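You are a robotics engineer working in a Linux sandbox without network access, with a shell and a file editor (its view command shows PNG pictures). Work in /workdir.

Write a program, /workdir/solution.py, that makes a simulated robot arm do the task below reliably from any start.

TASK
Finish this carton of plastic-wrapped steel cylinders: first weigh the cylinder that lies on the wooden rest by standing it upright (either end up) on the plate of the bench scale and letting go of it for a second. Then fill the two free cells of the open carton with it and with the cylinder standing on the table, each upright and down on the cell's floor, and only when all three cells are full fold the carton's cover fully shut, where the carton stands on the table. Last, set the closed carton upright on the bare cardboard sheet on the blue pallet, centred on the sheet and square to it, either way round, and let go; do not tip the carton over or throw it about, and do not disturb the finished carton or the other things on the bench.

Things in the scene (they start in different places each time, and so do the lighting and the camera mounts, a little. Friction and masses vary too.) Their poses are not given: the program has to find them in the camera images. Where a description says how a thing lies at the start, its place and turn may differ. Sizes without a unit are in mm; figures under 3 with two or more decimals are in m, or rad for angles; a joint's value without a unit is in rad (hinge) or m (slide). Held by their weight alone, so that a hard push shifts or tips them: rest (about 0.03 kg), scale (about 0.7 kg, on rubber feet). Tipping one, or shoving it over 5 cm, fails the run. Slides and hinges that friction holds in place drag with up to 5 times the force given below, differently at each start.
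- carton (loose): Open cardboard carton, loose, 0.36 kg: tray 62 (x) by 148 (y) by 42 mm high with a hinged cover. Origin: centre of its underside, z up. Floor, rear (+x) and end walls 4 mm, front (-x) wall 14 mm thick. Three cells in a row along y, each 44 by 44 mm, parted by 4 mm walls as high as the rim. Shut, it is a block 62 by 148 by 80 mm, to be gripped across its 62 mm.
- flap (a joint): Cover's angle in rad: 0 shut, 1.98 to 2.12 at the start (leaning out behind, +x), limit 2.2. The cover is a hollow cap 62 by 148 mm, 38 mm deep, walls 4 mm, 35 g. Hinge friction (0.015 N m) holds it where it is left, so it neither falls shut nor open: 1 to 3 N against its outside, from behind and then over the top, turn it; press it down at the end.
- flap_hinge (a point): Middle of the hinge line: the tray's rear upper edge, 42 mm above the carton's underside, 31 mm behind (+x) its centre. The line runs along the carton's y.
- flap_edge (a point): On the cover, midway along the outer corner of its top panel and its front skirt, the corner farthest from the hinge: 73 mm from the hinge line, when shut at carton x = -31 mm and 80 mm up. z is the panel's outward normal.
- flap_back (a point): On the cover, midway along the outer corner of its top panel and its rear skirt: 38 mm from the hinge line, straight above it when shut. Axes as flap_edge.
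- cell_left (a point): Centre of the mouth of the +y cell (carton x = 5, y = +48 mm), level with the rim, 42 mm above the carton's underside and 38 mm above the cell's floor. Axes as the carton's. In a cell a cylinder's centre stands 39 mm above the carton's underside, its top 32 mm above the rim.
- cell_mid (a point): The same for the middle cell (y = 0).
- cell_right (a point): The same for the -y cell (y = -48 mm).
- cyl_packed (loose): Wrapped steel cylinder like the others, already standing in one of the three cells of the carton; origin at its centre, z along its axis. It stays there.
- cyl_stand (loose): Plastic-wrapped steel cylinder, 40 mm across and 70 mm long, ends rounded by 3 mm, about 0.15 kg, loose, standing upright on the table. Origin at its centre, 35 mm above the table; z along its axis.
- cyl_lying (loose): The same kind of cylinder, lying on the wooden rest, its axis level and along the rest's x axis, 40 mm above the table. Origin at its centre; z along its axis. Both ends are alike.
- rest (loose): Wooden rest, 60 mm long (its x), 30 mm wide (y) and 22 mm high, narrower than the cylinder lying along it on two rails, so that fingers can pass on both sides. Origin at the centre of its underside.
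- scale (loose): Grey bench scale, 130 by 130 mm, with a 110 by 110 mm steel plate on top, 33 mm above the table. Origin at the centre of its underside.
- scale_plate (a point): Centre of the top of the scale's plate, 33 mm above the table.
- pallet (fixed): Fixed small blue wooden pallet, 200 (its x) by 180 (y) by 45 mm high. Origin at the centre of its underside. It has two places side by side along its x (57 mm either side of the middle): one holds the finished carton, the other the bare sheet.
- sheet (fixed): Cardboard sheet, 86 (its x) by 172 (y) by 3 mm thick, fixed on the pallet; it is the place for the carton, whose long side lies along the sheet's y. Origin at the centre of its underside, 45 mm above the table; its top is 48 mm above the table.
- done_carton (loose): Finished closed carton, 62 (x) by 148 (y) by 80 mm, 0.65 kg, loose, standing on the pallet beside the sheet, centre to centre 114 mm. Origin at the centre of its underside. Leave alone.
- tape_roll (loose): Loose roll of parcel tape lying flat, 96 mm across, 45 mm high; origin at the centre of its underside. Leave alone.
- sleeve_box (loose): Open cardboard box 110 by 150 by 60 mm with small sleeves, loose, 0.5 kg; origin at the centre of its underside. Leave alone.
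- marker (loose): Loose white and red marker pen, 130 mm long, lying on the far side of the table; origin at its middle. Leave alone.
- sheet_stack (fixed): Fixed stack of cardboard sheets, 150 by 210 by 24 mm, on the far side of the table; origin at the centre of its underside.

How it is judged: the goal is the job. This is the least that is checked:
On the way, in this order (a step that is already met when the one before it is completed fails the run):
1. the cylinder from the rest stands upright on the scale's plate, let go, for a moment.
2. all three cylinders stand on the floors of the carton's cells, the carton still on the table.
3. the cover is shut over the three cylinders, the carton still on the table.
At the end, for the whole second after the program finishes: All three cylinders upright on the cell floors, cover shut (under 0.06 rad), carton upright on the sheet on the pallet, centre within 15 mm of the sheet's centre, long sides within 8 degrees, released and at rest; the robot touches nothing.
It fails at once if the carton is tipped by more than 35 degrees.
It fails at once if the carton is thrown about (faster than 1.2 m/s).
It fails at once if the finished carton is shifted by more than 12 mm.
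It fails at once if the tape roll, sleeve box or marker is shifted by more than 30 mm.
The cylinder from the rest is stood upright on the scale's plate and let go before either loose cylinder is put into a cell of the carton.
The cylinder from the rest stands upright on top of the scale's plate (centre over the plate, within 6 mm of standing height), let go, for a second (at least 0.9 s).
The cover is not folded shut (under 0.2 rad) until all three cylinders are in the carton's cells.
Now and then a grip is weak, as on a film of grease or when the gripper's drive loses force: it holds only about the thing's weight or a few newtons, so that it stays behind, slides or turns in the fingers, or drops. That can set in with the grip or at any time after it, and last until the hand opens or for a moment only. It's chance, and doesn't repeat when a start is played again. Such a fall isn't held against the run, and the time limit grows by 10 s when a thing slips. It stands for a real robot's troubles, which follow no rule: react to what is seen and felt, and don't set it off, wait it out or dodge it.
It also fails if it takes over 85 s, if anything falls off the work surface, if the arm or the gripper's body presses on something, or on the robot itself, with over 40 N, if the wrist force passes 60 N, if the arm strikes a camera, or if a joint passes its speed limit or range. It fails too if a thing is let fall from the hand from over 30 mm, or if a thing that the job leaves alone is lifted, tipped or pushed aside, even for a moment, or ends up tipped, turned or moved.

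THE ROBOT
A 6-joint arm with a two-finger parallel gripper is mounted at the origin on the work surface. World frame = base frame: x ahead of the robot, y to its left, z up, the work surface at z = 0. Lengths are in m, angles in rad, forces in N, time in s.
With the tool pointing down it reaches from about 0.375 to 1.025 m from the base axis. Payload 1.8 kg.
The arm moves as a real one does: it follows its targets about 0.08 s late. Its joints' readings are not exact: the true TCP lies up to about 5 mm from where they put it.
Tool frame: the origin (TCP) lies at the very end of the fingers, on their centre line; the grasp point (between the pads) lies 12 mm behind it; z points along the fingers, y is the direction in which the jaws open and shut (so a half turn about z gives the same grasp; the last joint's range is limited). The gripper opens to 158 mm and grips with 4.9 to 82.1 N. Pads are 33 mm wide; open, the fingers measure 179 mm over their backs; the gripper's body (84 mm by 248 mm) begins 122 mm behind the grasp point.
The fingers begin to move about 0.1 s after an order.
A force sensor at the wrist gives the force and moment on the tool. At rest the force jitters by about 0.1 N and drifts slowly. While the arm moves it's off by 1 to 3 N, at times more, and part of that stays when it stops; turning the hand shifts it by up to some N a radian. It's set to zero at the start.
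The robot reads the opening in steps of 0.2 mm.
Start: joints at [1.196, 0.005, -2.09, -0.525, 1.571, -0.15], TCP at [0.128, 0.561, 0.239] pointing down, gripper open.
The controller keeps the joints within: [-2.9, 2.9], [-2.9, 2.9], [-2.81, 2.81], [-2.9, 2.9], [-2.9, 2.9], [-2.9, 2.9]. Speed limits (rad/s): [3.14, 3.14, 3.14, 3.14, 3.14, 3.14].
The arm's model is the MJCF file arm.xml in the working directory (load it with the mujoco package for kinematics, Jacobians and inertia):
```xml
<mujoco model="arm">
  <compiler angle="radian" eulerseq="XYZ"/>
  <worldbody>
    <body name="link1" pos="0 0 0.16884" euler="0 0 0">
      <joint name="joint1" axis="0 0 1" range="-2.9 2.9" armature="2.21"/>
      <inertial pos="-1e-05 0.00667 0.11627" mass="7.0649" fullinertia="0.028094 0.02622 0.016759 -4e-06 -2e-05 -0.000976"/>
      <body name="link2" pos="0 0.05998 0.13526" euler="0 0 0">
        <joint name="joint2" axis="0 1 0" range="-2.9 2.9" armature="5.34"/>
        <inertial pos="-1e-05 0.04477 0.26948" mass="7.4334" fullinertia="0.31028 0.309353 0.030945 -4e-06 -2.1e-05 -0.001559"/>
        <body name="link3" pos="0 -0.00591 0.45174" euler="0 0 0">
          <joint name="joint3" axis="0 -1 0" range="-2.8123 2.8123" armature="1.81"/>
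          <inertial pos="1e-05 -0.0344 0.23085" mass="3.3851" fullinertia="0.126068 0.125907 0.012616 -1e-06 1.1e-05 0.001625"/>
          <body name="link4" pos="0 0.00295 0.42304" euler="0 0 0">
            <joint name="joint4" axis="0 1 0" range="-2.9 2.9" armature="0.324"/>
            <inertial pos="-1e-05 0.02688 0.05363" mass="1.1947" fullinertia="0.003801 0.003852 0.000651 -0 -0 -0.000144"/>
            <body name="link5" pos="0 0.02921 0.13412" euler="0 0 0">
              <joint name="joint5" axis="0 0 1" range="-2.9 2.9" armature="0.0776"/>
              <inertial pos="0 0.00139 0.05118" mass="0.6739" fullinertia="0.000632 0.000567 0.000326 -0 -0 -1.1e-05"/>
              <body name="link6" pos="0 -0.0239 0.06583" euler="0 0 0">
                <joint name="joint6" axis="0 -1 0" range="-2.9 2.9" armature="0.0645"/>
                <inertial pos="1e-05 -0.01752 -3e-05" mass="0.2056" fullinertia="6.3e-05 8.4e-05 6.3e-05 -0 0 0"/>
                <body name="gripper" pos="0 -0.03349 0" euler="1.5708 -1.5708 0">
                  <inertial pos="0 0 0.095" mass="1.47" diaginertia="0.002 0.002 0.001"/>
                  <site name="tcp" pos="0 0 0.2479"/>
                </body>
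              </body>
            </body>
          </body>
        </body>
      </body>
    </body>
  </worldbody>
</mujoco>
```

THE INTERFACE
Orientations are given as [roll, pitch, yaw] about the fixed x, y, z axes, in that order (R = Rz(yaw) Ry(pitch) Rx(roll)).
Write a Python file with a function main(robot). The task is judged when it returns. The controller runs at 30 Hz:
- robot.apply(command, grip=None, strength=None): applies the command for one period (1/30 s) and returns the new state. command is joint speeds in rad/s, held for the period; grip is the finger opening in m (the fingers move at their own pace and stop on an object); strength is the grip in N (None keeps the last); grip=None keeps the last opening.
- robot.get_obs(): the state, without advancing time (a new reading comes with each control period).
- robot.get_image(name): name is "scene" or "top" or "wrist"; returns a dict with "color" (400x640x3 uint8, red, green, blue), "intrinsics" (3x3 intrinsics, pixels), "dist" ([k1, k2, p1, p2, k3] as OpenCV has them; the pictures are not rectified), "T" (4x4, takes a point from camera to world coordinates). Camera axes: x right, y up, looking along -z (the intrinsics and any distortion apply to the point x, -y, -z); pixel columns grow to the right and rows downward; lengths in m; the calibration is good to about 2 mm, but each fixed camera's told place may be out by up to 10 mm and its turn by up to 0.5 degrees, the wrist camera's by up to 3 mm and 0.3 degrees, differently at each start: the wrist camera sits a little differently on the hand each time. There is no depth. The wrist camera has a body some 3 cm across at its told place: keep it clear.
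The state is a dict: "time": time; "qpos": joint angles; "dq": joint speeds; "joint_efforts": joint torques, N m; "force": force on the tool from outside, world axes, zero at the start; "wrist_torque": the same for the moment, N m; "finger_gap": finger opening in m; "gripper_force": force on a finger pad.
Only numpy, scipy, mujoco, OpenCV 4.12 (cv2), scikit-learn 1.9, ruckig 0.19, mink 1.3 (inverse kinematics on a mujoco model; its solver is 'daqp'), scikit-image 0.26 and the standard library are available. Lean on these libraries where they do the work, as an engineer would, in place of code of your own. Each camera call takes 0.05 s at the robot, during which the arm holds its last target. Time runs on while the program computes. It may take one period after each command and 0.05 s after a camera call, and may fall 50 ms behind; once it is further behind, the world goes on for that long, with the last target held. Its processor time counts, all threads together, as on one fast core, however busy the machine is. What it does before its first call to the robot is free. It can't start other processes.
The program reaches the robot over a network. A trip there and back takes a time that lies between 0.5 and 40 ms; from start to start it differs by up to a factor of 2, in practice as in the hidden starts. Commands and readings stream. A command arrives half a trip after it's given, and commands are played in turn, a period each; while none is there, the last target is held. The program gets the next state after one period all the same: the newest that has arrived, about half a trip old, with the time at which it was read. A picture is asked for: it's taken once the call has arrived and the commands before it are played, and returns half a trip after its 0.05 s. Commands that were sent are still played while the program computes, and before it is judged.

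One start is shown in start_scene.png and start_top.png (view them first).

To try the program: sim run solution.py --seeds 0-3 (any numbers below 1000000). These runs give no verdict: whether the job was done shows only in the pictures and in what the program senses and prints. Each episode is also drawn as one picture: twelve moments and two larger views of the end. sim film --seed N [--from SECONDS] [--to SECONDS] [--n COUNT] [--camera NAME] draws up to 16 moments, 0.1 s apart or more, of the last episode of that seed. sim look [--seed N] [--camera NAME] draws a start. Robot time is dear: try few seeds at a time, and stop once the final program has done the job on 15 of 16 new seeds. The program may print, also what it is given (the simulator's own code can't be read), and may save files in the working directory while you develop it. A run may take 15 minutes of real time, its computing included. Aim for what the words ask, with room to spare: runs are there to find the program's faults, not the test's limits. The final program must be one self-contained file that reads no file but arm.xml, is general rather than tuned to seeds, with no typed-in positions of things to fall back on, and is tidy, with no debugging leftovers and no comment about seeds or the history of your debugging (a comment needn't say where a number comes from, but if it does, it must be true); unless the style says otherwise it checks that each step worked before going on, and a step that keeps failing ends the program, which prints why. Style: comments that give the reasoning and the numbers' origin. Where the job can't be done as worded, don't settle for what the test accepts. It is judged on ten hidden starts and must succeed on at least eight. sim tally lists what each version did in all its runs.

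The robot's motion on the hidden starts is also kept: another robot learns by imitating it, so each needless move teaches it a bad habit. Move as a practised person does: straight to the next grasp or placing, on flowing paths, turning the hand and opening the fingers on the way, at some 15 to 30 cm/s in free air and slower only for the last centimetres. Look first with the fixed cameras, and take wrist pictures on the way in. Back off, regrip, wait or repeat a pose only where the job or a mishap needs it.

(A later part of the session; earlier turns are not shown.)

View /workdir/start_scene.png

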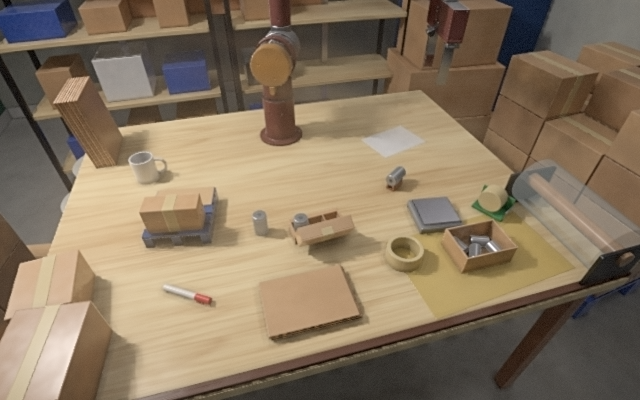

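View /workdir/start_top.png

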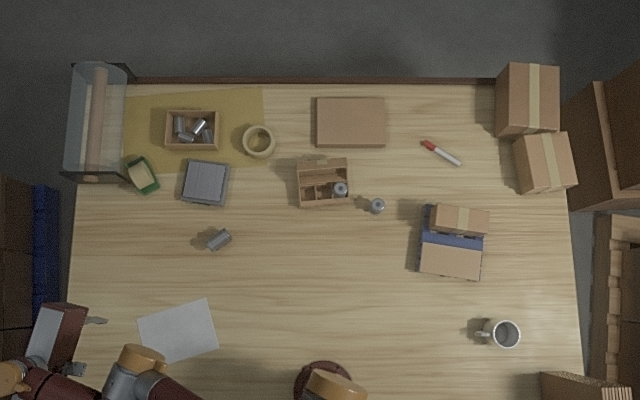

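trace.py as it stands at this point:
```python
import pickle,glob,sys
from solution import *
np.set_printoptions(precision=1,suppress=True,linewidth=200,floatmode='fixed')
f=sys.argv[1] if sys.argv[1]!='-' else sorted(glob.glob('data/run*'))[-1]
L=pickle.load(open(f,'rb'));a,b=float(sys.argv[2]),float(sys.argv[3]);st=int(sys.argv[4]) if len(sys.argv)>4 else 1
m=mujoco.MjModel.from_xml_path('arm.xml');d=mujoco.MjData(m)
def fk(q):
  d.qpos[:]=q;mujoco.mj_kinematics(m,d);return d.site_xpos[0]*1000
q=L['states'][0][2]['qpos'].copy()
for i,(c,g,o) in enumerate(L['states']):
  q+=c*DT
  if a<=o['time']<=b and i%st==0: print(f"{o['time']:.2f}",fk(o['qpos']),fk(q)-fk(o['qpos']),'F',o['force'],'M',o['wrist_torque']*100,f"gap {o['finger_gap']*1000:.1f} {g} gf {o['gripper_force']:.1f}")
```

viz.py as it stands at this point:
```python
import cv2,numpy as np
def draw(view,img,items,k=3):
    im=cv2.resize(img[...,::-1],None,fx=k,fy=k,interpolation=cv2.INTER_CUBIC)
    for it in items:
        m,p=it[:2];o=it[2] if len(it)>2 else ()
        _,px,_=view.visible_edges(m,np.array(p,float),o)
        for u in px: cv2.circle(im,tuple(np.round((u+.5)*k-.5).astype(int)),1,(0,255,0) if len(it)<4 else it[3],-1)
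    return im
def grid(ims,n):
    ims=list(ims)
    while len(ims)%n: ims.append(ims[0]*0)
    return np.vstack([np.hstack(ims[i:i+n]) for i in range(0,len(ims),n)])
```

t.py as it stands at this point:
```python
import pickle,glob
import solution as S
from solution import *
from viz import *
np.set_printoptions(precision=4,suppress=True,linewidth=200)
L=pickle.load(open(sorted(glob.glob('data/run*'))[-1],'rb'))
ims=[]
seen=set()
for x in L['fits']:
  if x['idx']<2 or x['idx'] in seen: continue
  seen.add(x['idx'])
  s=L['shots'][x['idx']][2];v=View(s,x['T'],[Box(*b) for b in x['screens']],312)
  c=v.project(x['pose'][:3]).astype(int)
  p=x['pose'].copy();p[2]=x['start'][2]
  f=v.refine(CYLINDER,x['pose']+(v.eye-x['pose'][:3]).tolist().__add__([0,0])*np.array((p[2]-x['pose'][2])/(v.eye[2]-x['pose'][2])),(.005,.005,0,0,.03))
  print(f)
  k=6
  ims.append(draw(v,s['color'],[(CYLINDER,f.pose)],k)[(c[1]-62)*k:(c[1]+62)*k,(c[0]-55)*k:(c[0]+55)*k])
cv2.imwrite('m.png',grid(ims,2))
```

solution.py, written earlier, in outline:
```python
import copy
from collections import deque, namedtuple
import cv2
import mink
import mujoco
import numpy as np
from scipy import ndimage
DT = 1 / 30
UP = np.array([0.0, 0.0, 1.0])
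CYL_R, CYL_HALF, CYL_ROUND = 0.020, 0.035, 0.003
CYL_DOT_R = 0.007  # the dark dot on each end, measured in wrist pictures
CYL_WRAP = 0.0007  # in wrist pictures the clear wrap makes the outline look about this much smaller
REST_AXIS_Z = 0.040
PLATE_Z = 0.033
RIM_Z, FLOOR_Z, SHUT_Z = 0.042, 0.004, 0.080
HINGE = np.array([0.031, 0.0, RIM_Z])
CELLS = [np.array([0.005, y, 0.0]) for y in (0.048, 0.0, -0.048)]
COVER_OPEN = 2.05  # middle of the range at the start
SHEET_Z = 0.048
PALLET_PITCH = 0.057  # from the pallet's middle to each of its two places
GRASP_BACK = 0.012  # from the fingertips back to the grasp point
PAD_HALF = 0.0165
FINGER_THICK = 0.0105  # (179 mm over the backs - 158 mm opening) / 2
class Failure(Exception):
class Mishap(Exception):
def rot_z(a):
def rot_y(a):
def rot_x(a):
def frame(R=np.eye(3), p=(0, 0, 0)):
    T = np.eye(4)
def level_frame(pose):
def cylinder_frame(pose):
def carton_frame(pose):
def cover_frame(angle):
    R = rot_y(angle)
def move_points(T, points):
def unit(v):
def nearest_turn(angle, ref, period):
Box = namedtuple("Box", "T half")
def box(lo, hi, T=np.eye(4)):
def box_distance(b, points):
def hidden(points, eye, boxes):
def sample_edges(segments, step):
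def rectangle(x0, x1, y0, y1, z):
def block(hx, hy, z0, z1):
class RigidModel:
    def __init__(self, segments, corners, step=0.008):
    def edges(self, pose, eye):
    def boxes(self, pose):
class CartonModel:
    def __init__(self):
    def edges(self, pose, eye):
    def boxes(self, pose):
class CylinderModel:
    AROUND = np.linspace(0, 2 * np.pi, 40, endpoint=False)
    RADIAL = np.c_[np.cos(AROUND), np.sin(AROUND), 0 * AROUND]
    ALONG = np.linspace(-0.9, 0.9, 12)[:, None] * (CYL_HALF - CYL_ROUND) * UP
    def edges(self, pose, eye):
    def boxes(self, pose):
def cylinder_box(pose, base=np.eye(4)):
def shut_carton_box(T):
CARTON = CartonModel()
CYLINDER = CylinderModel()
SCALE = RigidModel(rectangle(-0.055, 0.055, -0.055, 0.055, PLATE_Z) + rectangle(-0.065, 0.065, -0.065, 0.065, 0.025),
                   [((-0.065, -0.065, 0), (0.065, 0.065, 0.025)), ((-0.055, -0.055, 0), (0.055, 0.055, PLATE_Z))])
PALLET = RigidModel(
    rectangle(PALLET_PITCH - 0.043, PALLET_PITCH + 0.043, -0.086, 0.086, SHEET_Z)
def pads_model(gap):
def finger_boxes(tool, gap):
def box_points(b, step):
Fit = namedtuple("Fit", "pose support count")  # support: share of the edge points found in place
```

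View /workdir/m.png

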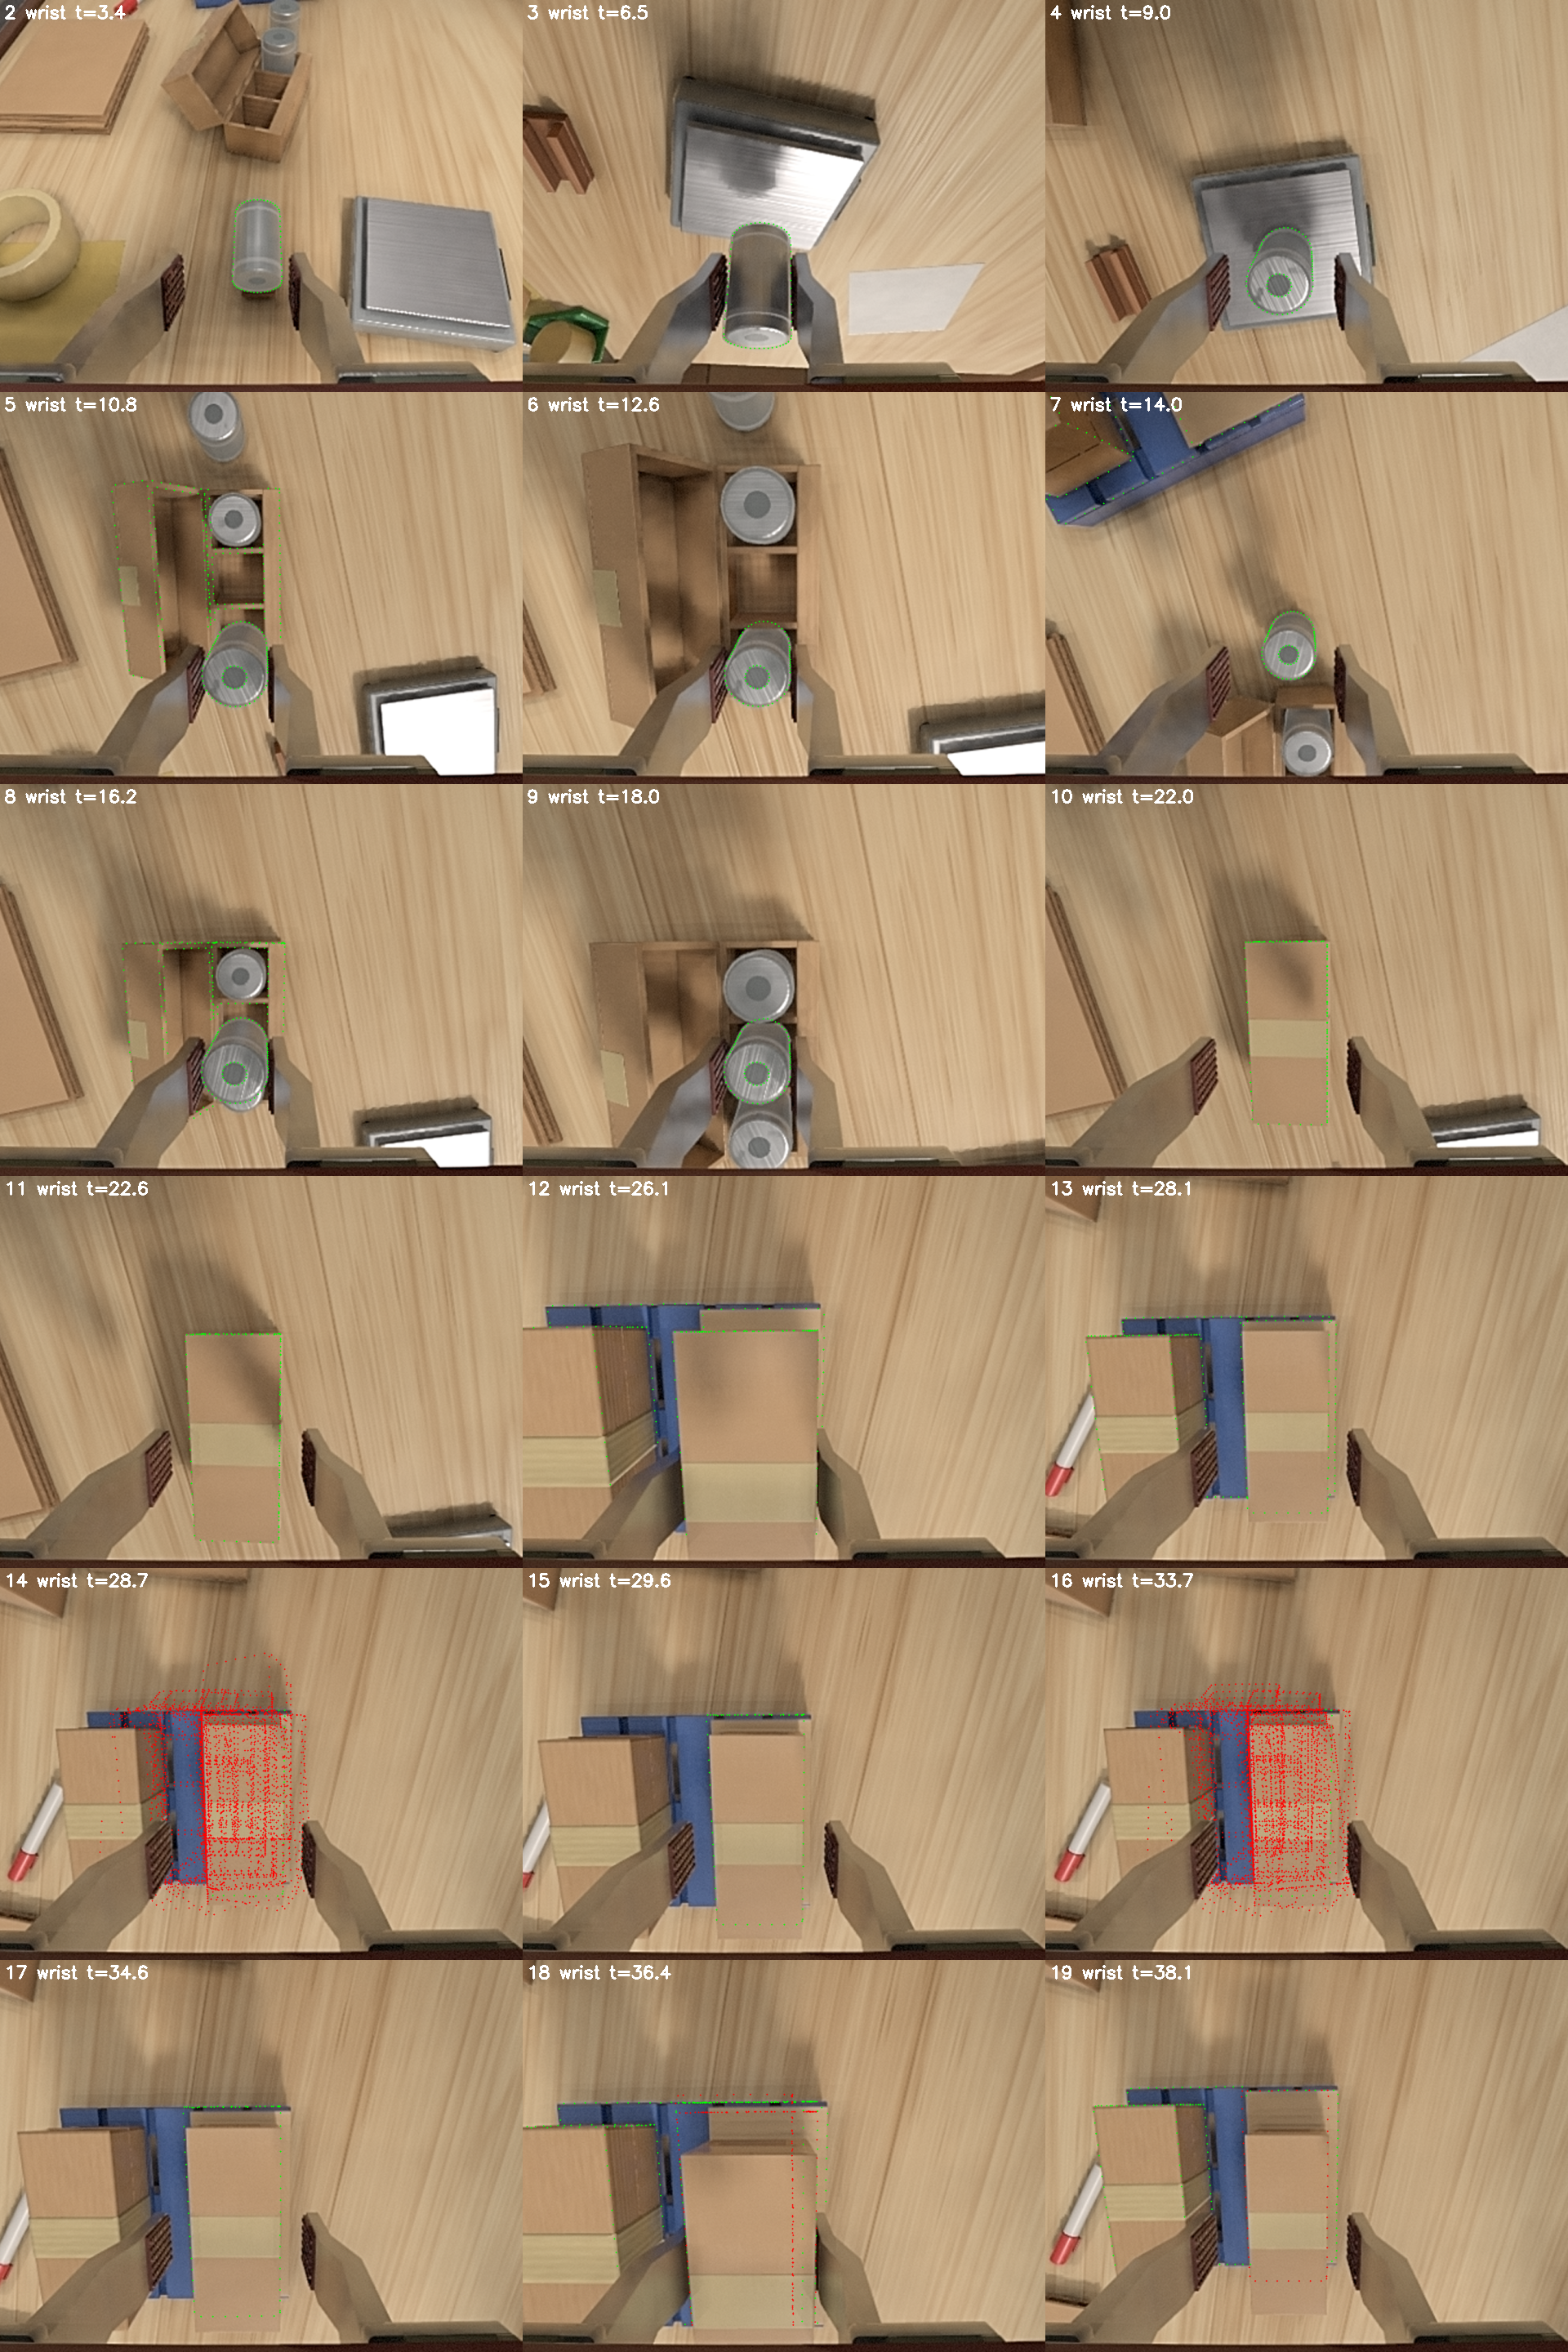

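```bash
cd /workdir; A=data/run_1799217538.71.pkl; B=data/run_1799217492.65.pkl; f(){ python trace.py $@ | sed 's/\] \[.*\] F/] F/'; echo; }; f $B 6.5 7.4; f $B 11.6 12.5; f $B 19.4 21.1 2;f $B 23.6 24.9 2; f $B 26 26.8; f $A 30.9 32.4 2; cat > t.py <<'E'
import pickle,glob
from solution import *
from viz import *
ims=[]
for f,idx in (('data/run_1799217538.71.pkl',11),('data/run_1799217492.65.pkl',11)):
  L=pickle.load(open(f,'rb'));x=[x for x in L['fits'] if x['idx']==idx][0]
  s=L['shots'][idx][2];v=View(s,x['T'])
  X,Y=np.meshgrid(np.arange(-50,50.01,.25),np.arange(-90,90.01,.25))
  P=move_points(carton_frame(x['pose'])@cover_frame(x['pose'][4]),np.dstack([X,Y,X*0+80])/1000)
  c=v.sample(v.project(P));r=c[:,120:280,2].mean(1);g=np.abs(np.gradient(r))
  print([(Y[i,0],round(float(g[i]),3)) for i in range(1,len(g)-1) if g[i]>g[i-1] and g[i]>g[i+1] and g[i]>.004])
  ims+=[cv2.remap(s['color'][...,::-1].copy(),np.float32(v.project(P)),None,1)]
for f,idx in (('data/run_1799217538.71.pkl',13),('data/run_1799217492.65.pkl',13)):
  L=pickle.load(open(f,'rb'));x=[x for x in L['fits'] if x['idx']==idx][0]
  s=L['shots'][idx][2];v=View(s,x['T'],[Box(*b) for b in x['screens']],312)
  ims+=[cv2.resize(draw(v,s['color'],[(PALLET,x['pose'],[Box(*b) for b in x['others']])],4)[280:1280,400:1500],(793,721))]
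cv2.imwrite('m.png',np.vstack([np.hstack(ims[0::2]),np.hstack(ims[1::2])]))
E
python t.py
```

View /workdir/m.png

```text
6.52 [591.9 386.1  89.1] F [-1.5  0.2 -0.7] M [-143.2  -42.0   -6.1] gap 39.7 0.0 gf 25.0
6.55 [593.3 386.5  90.2] F [-0.9  1.4 -0.2] M [-143.3  -44.3   -9.8] gap 39.7 0.0 gf 25.0
6.58 [594.0 386.9  90.8] F [-1.6  0.6 -0.0] M [-142.7  -40.0   -5.7] gap 39.7 0.0 gf 25.0
6.62 [594.3 387.5  90.7] F [-2.0  1.4 -0.2] M [-132.5  -33.2   -2.1] gap 39.7 0.0 gf 25.0
6.65 [594.7 387.8  89.6] F [-1.9  1.1  0.2] M [-130.1  -33.6   -2.1] gap 39.7 0.0 gf 25.0
6.68 [595.0 387.6  87.6] F [-2.7  0.3 -0.1] M [-134.7  -34.4   -3.1] gap 39.7 0.0 gf 25.0
6.72 [595.3 387.3  84.7] F [-2.7 -1.0  0.3] M [-142.1  -35.9   -2.9] gap 39.7 0.0 gf 25.0
6.75 [595.3 387.0  81.3] F [-0.8  0.5 -0.4] M [-146.6  -38.6   -5.0] gap 39.7 0.0 gf 25.0
6.78 [594.9 386.8  77.5] F [-2.3  1.5 -1.9] M [-147.8  -44.4   -7.2] gap 39.7 0.0 gf 25.0
6.82 [594.1 386.5  73.7] F [-1.2  1.5 -3.3] M [-146.1  -42.7   -9.0] gap 39.7 0.0 gf 25.0
6.85 [592.8 386.1  69.9] F [-1.7  1.9 -2.7] M [-147.6  -40.0   -2.9] gap 39.7 0.0 gf 25.0
6.88 [591.5 385.4  66.5] F [-1.3  0.9 -3.0] M [-158.4  -40.9   -1.1] gap 39.7 0.0 gf 25.0
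6.92 [590.2 384.8  63.9] F [-3.4  1.1 -3.5] M [-165.8  -37.4    2.9] gap 39.7 0.0 gf 25.0
6.95 [589.4 384.5  62.4] F [-3.1  0.7 -2.9] M [-166.8  -36.6    4.4] gap 39.7 0.0 gf 25.0
6.98 [589.1 384.7  61.9] F [-2.3  0.6 -2.7] M [-160.2  -37.0    5.0] gap 39.7 0.0 gf 25.0
7.02 [589.4 384.9  62.2] F [-2.1  1.0 -1.8] M [-150.9  -36.0    1.9] gap 39.7 0.0 gf 25.0
7.05 [590.1 385.1  62.8] F [-1.3  1.0 -1.8] M [-145.4  -36.8   -1.1] gap 39.7 0.0 gf 25.0
7.08 [590.8 385.1  63.4] F [-1.5  0.9 -0.3] M [-142.6  -39.8   -6.3] gap 39.7 0.0 gf 25.0
7.12 [591.3 385.1  63.6] F [-1.9  1.3 -0.2] M [-140.7  -40.6   -6.3] gap 39.7 0.0 gf 25.0
7.15 [591.3 384.9  63.3] F [-1.6  1.2 -0.6] M [-145.9  -40.0   -5.9] gap 39.7 0.0 gf 25.0
7.18 [590.9 384.8  62.7] F [-2.3  1.2 -2.1] M [-146.5  -39.5   -3.5] gap 39.7 0.0 gf 25.0
7.22 [590.5 384.6  62.1] F [-2.3  1.1 -2.4] M [-155.5  -34.2    3.4] gap 39.7 0.066 gf 25.0
7.25 [590.5 384.5  62.1] F [-2.8  0.4 -2.2] M [-157.5  -32.7    5.9] gap 39.7 0.066 gf 25.0
7.28 [591.0 384.7  62.6] F [-1.4  0.2 -1.6] M [-145.1  -38.5   -4.8] gap 39.7 0.066 gf 25.0
7.32 [591.4 385.0  63.3] F [-2.0 -0.0  0.4] M [-120.0  -30.4   -2.5] gap 41.7 0.066 gf 0.0
7.35 [591.6 385.1  63.6] F [-2.2  0.4  1.3] M [-112.5  -28.5   -2.7] gap 47.9 0.066 gf 0.0
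7.38 [591.4 385.1  63.5] F [-1.9  0.7  0.8] M [-117.2  -30.9   -3.6] gap 55.8 0.066 gf 0.0

11.61 [521.4  76.7  93.1] F [-2.9  1.8 -2.9] M [-2.3  3.2 -3.7] gap 39.2 0.0 gf 25.0
11.64 [521.8  77.0  92.0] F [-2.2  1.3 -2.5] M [-2.5  3.1 -3.8] gap 39.2 0.0 gf 25.0
11.68 [522.3  77.5  91.2] F [-2.2  1.3 -2.4] M [ 1.0  2.5 -4.8] gap 39.2 0.0 gf 25.0
11.71 [522.9  78.0  90.8] F [-2.0  1.6 -2.0] M [ 3.0  2.6 -3.2] gap 39.2 0.0 gf 25.0
11.74 [523.4  78.3  90.4] F [-1.5  1.7 -1.2] M [-2.0 -0.2 -4.1] gap 39.2 0.0 gf 25.0
11.78 [523.8  78.4  89.8] F [-1.6  2.1 -1.4] M [-5.2 -0.9 -4.3] gap 39.2 0.0 gf 25.0
11.81 [523.9  78.5  88.9] F [-1.8  1.9 -1.4] M [-9.1 -2.4 -4.3] gap 39.2 0.0 gf 25.0
11.84 [523.8  78.5  87.8] F [-2.0  1.2 -0.4] M [-12.9  -3.1  -4.5] gap 39.2 0.0 gf 25.0
11.88 [523.6  78.5  86.5] F [-2.4  1.5 -0.7] M [-15.4  -1.8  -3.0] gap 39.2 0.0 gf 25.0
11.91 [523.4  78.5  85.1] F [-2.2  1.8 -0.4] M [-18.2  -0.7  -2.6] gap 39.2 0.0 gf 25.0
11.94 [523.2  78.5  83.5] F [-1.6  0.8 -0.7] M [-20.7   1.2  -4.6] gap 39.2 0.0 gf 25.0
11.97 [523.2  78.5  81.6] F [-1.7 -0.1 -0.3] M [-20.3   1.1  -4.6] gap 39.2 0.0 gf 25.0
12.01 [523.3  78.5  79.3] F [-0.5  0.1 -0.7] M [-22.8  -2.7  -4.6] gap 39.2 0.0 gf 25.0
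12.04 [523.3  78.4  76.5] F [-0.7  1.3 -0.5] M [-24.3  -5.2  -3.8] gap 39.2 0.0 gf 25.0
12.07 [523.2  78.3  73.1] F [-0.6  1.7 -2.1] M [-27.3  -7.2  -4.1] gap 39.2 0.0 gf 25.0
12.11 [522.8  78.2  69.4] F [-1.1  1.3 -2.5] M [-31.9  -9.1  -3.3] gap 39.2 0.0 gf 25.0
12.14 [522.2  78.0  65.5] F [-1.3  1.7 -2.1] M [-39.3  -7.5  -4.7] gap 39.2 0.0 gf 25.0
12.18 [521.6  77.9  62.0] F [-2.3  0.8 -1.8] M [-45.4  -7.8  -3.5] gap 39.2 0.0 gf 25.0
12.21 [521.2  77.7  58.9] F [-1.6  0.5 -1.3] M [-54.5  -8.7  -4.1] gap 39.2 0.0 gf 25.0
12.24 [520.9  77.7  56.6] F [-1.8 -0.0 -1.7] M [-67.3 -17.7  -3.7] gap 39.2 0.0 gf 25.0
12.28 [521.2  77.4  55.4] F [-4.9 -0.9  5.9] M [-97.1  77.7  -4.9] gap 39.2 0.0 gf 25.0
12.31 [522.3  77.6  55.5] F [-2.7 -1.5  2.1] M [-91.6  40.0  -3.8] gap 39.2 0.0 gf 25.0
12.34 [523.0  78.0  55.5] F [-1.6 -1.6  3.1] M [-96.0  24.3  -2.5] gap 39.2 0.0 gf 25.0
12.43 [522.6  79.0  55.5] F [-1.6 -1.4  3.6] M [-98.8 -17.0  -3.6] gap 39.2 0.05 gf 25.0
12.47 [522.6  79.0  55.5] F [-1.5 -1.2  3.6] M [-96.4 -12.0  -3.6] gap 39.2 0.05 gf 25.0
12.50 [522.6  79.0  55.5] F [-1.5 -1.1  4.2] M [-94.4 -16.0  -3.7] gap 39.2 0.05 gf 25.0

19.45 [636.7  47.8  70.9] F [-1.3  1.4 -1.1] M [-1.6 -5.2 -4.8] gap 0.5 0.0 gf 0.0
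19.52 [638.2  47.7  66.4] F [-1.3  2.0 -0.9] M [-5.2 -7.5 -3.8] gap 0.5 0.0 gf 0.0
19.58 [637.5  48.3  64.3] F [-1.2  1.8 -1.0] M [-0.6 -6.5 -4.0] gap 0.5 0.0 gf 0.0
19.65 [634.5  48.8  63.3] F [-0.6  2.2  0.8] M [  3.8 -22.6  -3.9] gap 0.5 0.0 gf 0.0
19.72 [626.5  48.6  62.2] F [-0.6  0.2 -4.8] M [ -16.6 -129.5   -0.5] gap 0.4 0.0 gf 3.9
19.78 [623.2  49.5  69.3] F [ 0.1  0.4 -0.7] M [  3.9 -17.2  -4.0] gap 0.4 0.0 gf 0.4
19.85 [620.8  49.6  78.9] F [-0.4  2.5  0.2] M [  8.2 -29.5  -2.9] gap 0.4 0.0 gf 0.4
19.92 [615.6  48.7  85.4] F [0.1 2.6 1.5] M [ 22.4 -59.4  -2.2] gap 0.4 0.0 gf 1.3
19.98 [609.6  47.5  90.8] F [-0.8  4.0  2.5] M [ 56.0 -71.5  -3.8] gap 0.4 0.0 gf 1.5
20.05 [602.4  45.2  95.1] F [-0.5  3.7  2.3] M [ 31.0 -55.8  -1.5] gap 0.4 0.0 gf 1.1
20.12 [594.1  42.3  97.8] F [-0.4  4.0  2.9] M [ 31.4 -62.6  -2.3] gap 0.4 0.0 gf 1.4
20.18 [585.3  39.2  99.5] F [-0.1  4.0  4.6] M [ 39.7 -51.1  -3.4] gap 0.4 0.0 gf 1.5
20.25 [576.1  36.0 100.0] F [0.2 4.3 4.0] M [ 39.4 -33.6  -3.4] gap 0.4 0.0 gf 1.6
20.32 [566.8  33.4  99.6] F [-1.6  3.0  5.8] M [ 42.7 -10.9  -4.8] gap 0.4 0.0 gf 2.3
20.38 [557.2  31.3  98.1] F [-1.5  2.1  7.1] M [26.0 20.3 -4.3] gap 0.5 0.0 gf 2.5
20.45 [548.9  29.9  96.2] F [-1.1  3.1  2.5] M [12.5 12.0 -3.9] gap 0.5 0.0 gf 1.5
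20.52 [541.4  28.6  93.5] F [-1.6  2.2  2.0] M [-2.2 -8.9 -3.2] gap 0.4 0.0 gf 0.6
20.58 [535.0  27.5  90.4] F [-2.3  0.6  0.2] M [ -3.8 -17.0  -2.8] gap 0.4 0.0 gf 0.3
20.65 [530.0  26.7  87.1] F [-1.9  1.8 -0.1] M [ -6.5 -17.0  -3.6] gap 0.4 0.0 gf 0.3
20.72 [526.2  26.3  84.4] F [-2.1  1.1 -0.1] M [-11.8  -5.9  -3.3] gap 0.4 0.0 gf 0.3
20.78 [525.0  26.5  83.7] F [-2.1  1.2  0.5] M [-15.9  -6.9  -4.2] gap 0.4 0.0 gf 0.4
20.85 [525.1  26.4  83.5] F [-4.8  1.2  4.5] M [-15.8  83.1  -3.9] gap 0.5 0.0 gf 1.9
20.92 [524.3  26.3  82.4] F [-5.4  0.5  2.9] M [-35.5  77.4  -3.3] gap 0.5 0.0 gf 1.7
20.98 [524.5  26.9  82.4] F [-2.4  1.1 -0.2] M [-7.4  7.4 -4.6] gap 0.5 0.082 gf 0.0
21.05 [525.1  28.0  82.7] F [-1.5  3.0  0.9] M [ 9.6 -4.6 -3.8] gap 0.5 0.082 gf 0.0

23.64 [527.2  27.3  12.1] F [-2.5  2.0 -0.8] M [-2.2  0.3 -4.5] gap 79.8 0.0 gf 0.0
23.71 [528.1  27.1  12.8] F [-1.7  1.2 -1.1] M [-12.4  24.0  -2.8] gap 65.7 0.0 gf 0.8
23.77 [527.6  26.8  12.6] F [-4.0  0.5  1.7] M [-30.7 108.5 -10.0] gap 61.7 0.0 gf 45.0
23.84 [527.7  26.9  12.6] F [-2.8 -0.9  1.0] M [-55.1  63.1  -0.0] gap 61.7 0.0 gf 45.0
23.91 [527.7  27.2  12.7] F [-1.8 -1.3 -0.1] M [-68.3  24.5   3.4] gap 61.7 0.0 gf 45.0
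23.98 [527.3  28.3  12.7] F [ 0.4  0.6 -6.3] M [-40.7 -21.1  -3.7] gap 61.7 0.0 gf 45.0
24.04 [525.3  31.0  13.2] F [-2.1  3.4 -9.9] M [ 9.0 11.4 -3.1] gap 61.7 0.0 gf 45.0
24.11 [524.2  31.5  16.3] F [-2.9  2.9 -9.9] M [10.4 15.1 -3.9] gap 61.7 0.0 gf 45.0
24.18 [525.1  30.5  22.1] F [-1.9  0.8 -6.9] M [-25.6  -1.8  -4.2] gap 61.7 0.0 gf 45.0
24.24 [525.6  31.3  28.1] F [-1.2  2.2 -7.4] M [ 8.9 -7.7 -4.0] gap 61.7 0.0 gf 45.0
24.31 [525.0  31.1  33.7] F [-1.2  2.5 -9.2] M [16.7  8.3 -3.9] gap 61.7 0.0 gf 45.0
24.38 [525.0  28.4  41.4] F [ -1.6   2.6 -10.0] M [11.9  2.4 -3.6] gap 61.7 0.0 gf 45.0
24.44 [525.3  23.8  52.0] F [-1.1  3.2 -9.1] M [23.8  2.2 -3.6] gap 61.7 0.0 gf 45.0
24.51 [525.7  16.2  64.6] F [-0.1  4.0 -8.9] M [39.9  4.3 -2.3] gap 61.7 0.0 gf 45.0
24.57 [526.4   3.8  76.9] F [-2.3  3.3 -7.3] M [29.8 -0.7 -3.3] gap 61.7 0.0 gf 45.0
24.64 [526.4 -12.1  85.8] F [-1.5  2.9 -6.7] M [ 4.6 -8.9 -3.7] gap 61.7 0.0 gf 45.0
24.71 [524.7 -28.7  90.1] F [-1.1  3.8 -6.6] M [-3.0 -3.8 -3.7] gap 61.7 0.0 gf 45.0
24.77 [521.9 -45.0  90.6] F [ 0.1  3.0 -9.2] M [ 0.9  7.3 -4.8] gap 61.7 0.0 gf 45.0
24.84 [519.1 -61.3  89.6] F [-2.1  2.9 -9.4] M [-0.1 -3.1 -3.4] gap 61.7 0.0 gf 45.0

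26.07 [ 492.6 -322.3   87.2] F [-1.0  1.5 -8.0] M [-8.5  1.6 -4.4] gap 61.7 0.0 gf 45.0
26.11 [ 492.6 -322.0   86.9] F [-1.3  2.3 -8.3] M [ 1.5  0.2 -4.0] gap 61.7 0.0 gf 45.0
26.14 [ 492.6 -321.8   86.7] F [-1.5  2.2 -8.6] M [ 8.4 -2.1 -3.8] gap 61.7 0.0 gf 45.0
26.18 [ 492.5 -321.9   86.5] F [-1.9  2.6 -8.4] M [ 2.4  3.8 -4.4] gap 61.7 0.0 gf 45.0
26.21 [ 492.5 -322.1   86.3] F [-1.5  2.4 -7.6] M [-2.6  6.8 -4.6] gap 61.7 0.0 gf 45.0
26.24 [ 492.6 -322.2   85.7] F [-1.6  2.2 -7.6] M [ 5.0 13.4 -4.1] gap 61.7 0.0 gf 45.0
26.27 [ 493.1 -322.5   84.7] F [-1.7  2.4 -7.4] M [ 9.9 14.7 -3.8] gap 61.7 0.0 gf 45.0
26.31 [ 494.0 -323.2   83.4] F [-0.2  2.8 -7.8] M [11.5 -6.8 -3.7] gap 61.7 0.0 gf 45.0
26.34 [ 494.6 -324.3   81.5] F [ 0.1  2.7 -6.3] M [  0.5 -22.4  -4.3] gap 61.7 0.0 gf 45.0
26.38 [ 494.3 -325.4   78.8] F [-0.9  1.5 -6.5] M [-17.3 -18.4  -3.9] gap 61.7 0.0 gf 45.0
26.41 [ 493.4 -325.7   74.9] F [-2.1  0.2 -7.1] M [-25.7 -12.0  -4.5] gap 61.7 0.0 gf 45.0
26.44 [ 491.9 -325.0   70.3] F [-1.7  1.4 -8.5] M [-19.5  -1.3  -4.9] gap 61.7 0.0 gf 45.0
26.48 [ 490.3 -323.7   65.7] F [ -1.9   3.3 -10.6] M [-3.2  6.7 -5.3] gap 61.7 0.0 gf 45.0
26.51 [ 488.9 -322.2   61.6] F [ -2.4   3.4 -11.2] M [12.3  7.9 -4.0] gap 61.7 0.0 gf 45.0
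26.54 [ 488.7 -322.3   60.2] F [-5.5  4.1  0.4] M [76.4 78.9 -9.2] gap 61.7 0.0 gf 45.0
26.57 [ 489.9 -323.2   60.3] F [-4.7  3.3  2.7] M [83.0 95.9  1.9] gap 61.7 0.0 gf 45.0
26.61 [ 491.1 -323.9   60.3] F [-3.2  2.8  2.5] M [76.2 84.5  2.7] gap 61.7 0.0 gf 45.0
26.64 [ 491.6 -324.0   60.4] F [-2.8  2.6  4.7] M [72.8 71.1  6.8] gap 61.7 0.0 gf 45.0
26.68 [ 491.5 -324.0   60.4] F [-2.9  2.3  2.6] M [61.5 56.5  5.2] gap 61.7 0.082 gf 45.0
26.71 [ 491.5 -324.0   60.4] F [-2.6  1.7  2.8] M [50.5 37.0  0.8] gap 61.7 0.082 gf 45.0
26.74 [ 491.5 -324.0   60.4] F [-1.5  1.0  2.9] M [39.6 20.7 -4.2] gap 61.7 0.082 gf 45.0
26.77 [ 491.2 -324.0   60.3] F [-1.7  1.1  1.5] M [-12.9   1.4  -4.3] gap 63.9 0.082 gf 0.0

30.91 [ 521.9 -402.6   64.3] F [-1.0 -3.5  3.3] M [-0.3 46.6 -0.5] gap 61.7 0.0 gf 45.0
30.98 [ 521.9 -402.6   64.3] F [-0.6 -4.5  3.1] M [-20.2  33.8  -3.3] gap 61.7 0.0 gf 45.0
31.04 [ 521.9 -402.6   64.3] F [ 2.1 -6.8  1.6] M [-83.1 -29.6  -0.4] gap 61.7 0.0 gf 45.0
31.11 [ 520.7 -401.1   64.3] F [ 2.2 -7.2 -3.0] M [-92.9 -46.0  -0.4] gap 61.7 0.0 gf 45.0
31.18 [ 517.3 -396.8   64.9] F [-0.4 -5.2 -7.9] M [-57.9  -2.5  -3.7] gap 61.7 0.0 gf 45.0
31.24 [ 515.6 -391.2   67.2] F [ -0.9  -2.3 -11.0] M [-11.3  24.6  -3.5] gap 61.7 0.0 gf 45.0
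31.31 [ 517.5 -388.2   73.7] F [ -0.0  -1.5 -10.8] M [-2.4 10.6 -3.4] gap 61.7 0.0 gf 45.0
31.38 [ 521.4 -388.5   83.0] F [ 0.5 -4.6 -7.2] M [-28.9 -14.5  -4.3] gap 61.7 0.0 gf 45.0
31.44 [ 523.7 -388.5   89.8] F [ 0.6 -5.3 -4.0] M [-37.5 -16.4  -4.4] gap 61.7 0.0 gf 45.0
31.51 [ 523.5 -387.0   91.6] F [ 0.2 -3.3 -5.7] M [-12.9  -8.8  -4.0] gap 61.7 0.0 gf 45.0
31.57 [ 522.0 -386.4   90.6] F [-0.1 -4.0 -7.8] M [-17.7  -1.3  -3.9] gap 61.7 0.0 gf 45.0
31.64 [ 520.6 -386.8   89.9] F [-1.2 -4.1 -8.6] M [-26.6  18.9  -1.8] gap 61.7 0.0 gf 45.0
31.71 [ 521.4 -387.0   90.5] F [-0.0 -4.2 -7.8] M [-27.4  -6.9  -4.5] gap 61.7 0.0 gf 45.0
31.77 [ 521.6 -386.9   90.7] F [ 0.5 -3.7 -6.3] M [-17.5  -2.6  -3.5] gap 61.7 0.0 gf 45.0
31.84 [ 521.6 -387.2   88.1] F [ 0.1 -4.0 -5.4] M [-28.3  -0.6  -4.0] gap 61.7 0.0 gf 45.0
31.91 [ 521.6 -387.5   81.5] F [ 1.0 -3.1 -7.2] M [ -3.7 -21.0  -3.6] gap 61.7 0.0 gf 45.0
31.98 [ 519.7 -389.7   72.8] F [-0.7 -3.1 -9.2] M [-10.7  -6.4  -3.1] gap 61.7 0.0 gf 45.0
32.04 [ 518.0 -394.0   66.6] F [ -0.5  -3.7 -10.5] M [-35.9  14.1  -2.6] gap 61.7 0.0 gf 45.0
32.11 [ 518.9 -397.6   64.8] F [-0.7 -4.7 -9.9] M [-42.2   8.3  -3.5] gap 61.7 0.0 gf 45.0
32.17 [ 521.6 -399.9   66.1] F [ 0.1 -4.3 -7.1] M [-32.8  -6.3  -4.8] gap 61.7 0.0 gf 45.0
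32.24 [ 523.5 -401.5   67.9] F [ 0.9 -4.3 -7.4] M [-31.2 -12.9  -4.9] gap 61.7 0.0 gf 45.0
32.31 [ 523.6 -402.2   67.9] F [ 1.4 -5.2 -7.4] M [-35.4  -6.8  -4.2] gap 61.7 0.0 gf 45.0
32.38 [ 522.8 -401.6   66.1] F [-0.1 -4.4 -7.7] M [-24.4   4.4  -4.0] gap 61.7 0.0 gf 45.0

[(np.float64(-76.5), 0.009), (np.float64(-74.75), 0.015), (np.float64(-73.0), 0.006), (np.float64(-15.0), 0.021), (np.float64(15.25), 0.019), (np.float64(74.5), 0.007)]
[(np.float64(-75.75), 0.01), (np.float64(-74.25), 0.008), (np.float64(-72.25), 0.006), (np.float64(-14.75), 0.02), (np.float64(15.25), 0.017), (np.float64(74.5), 0.015)]
```

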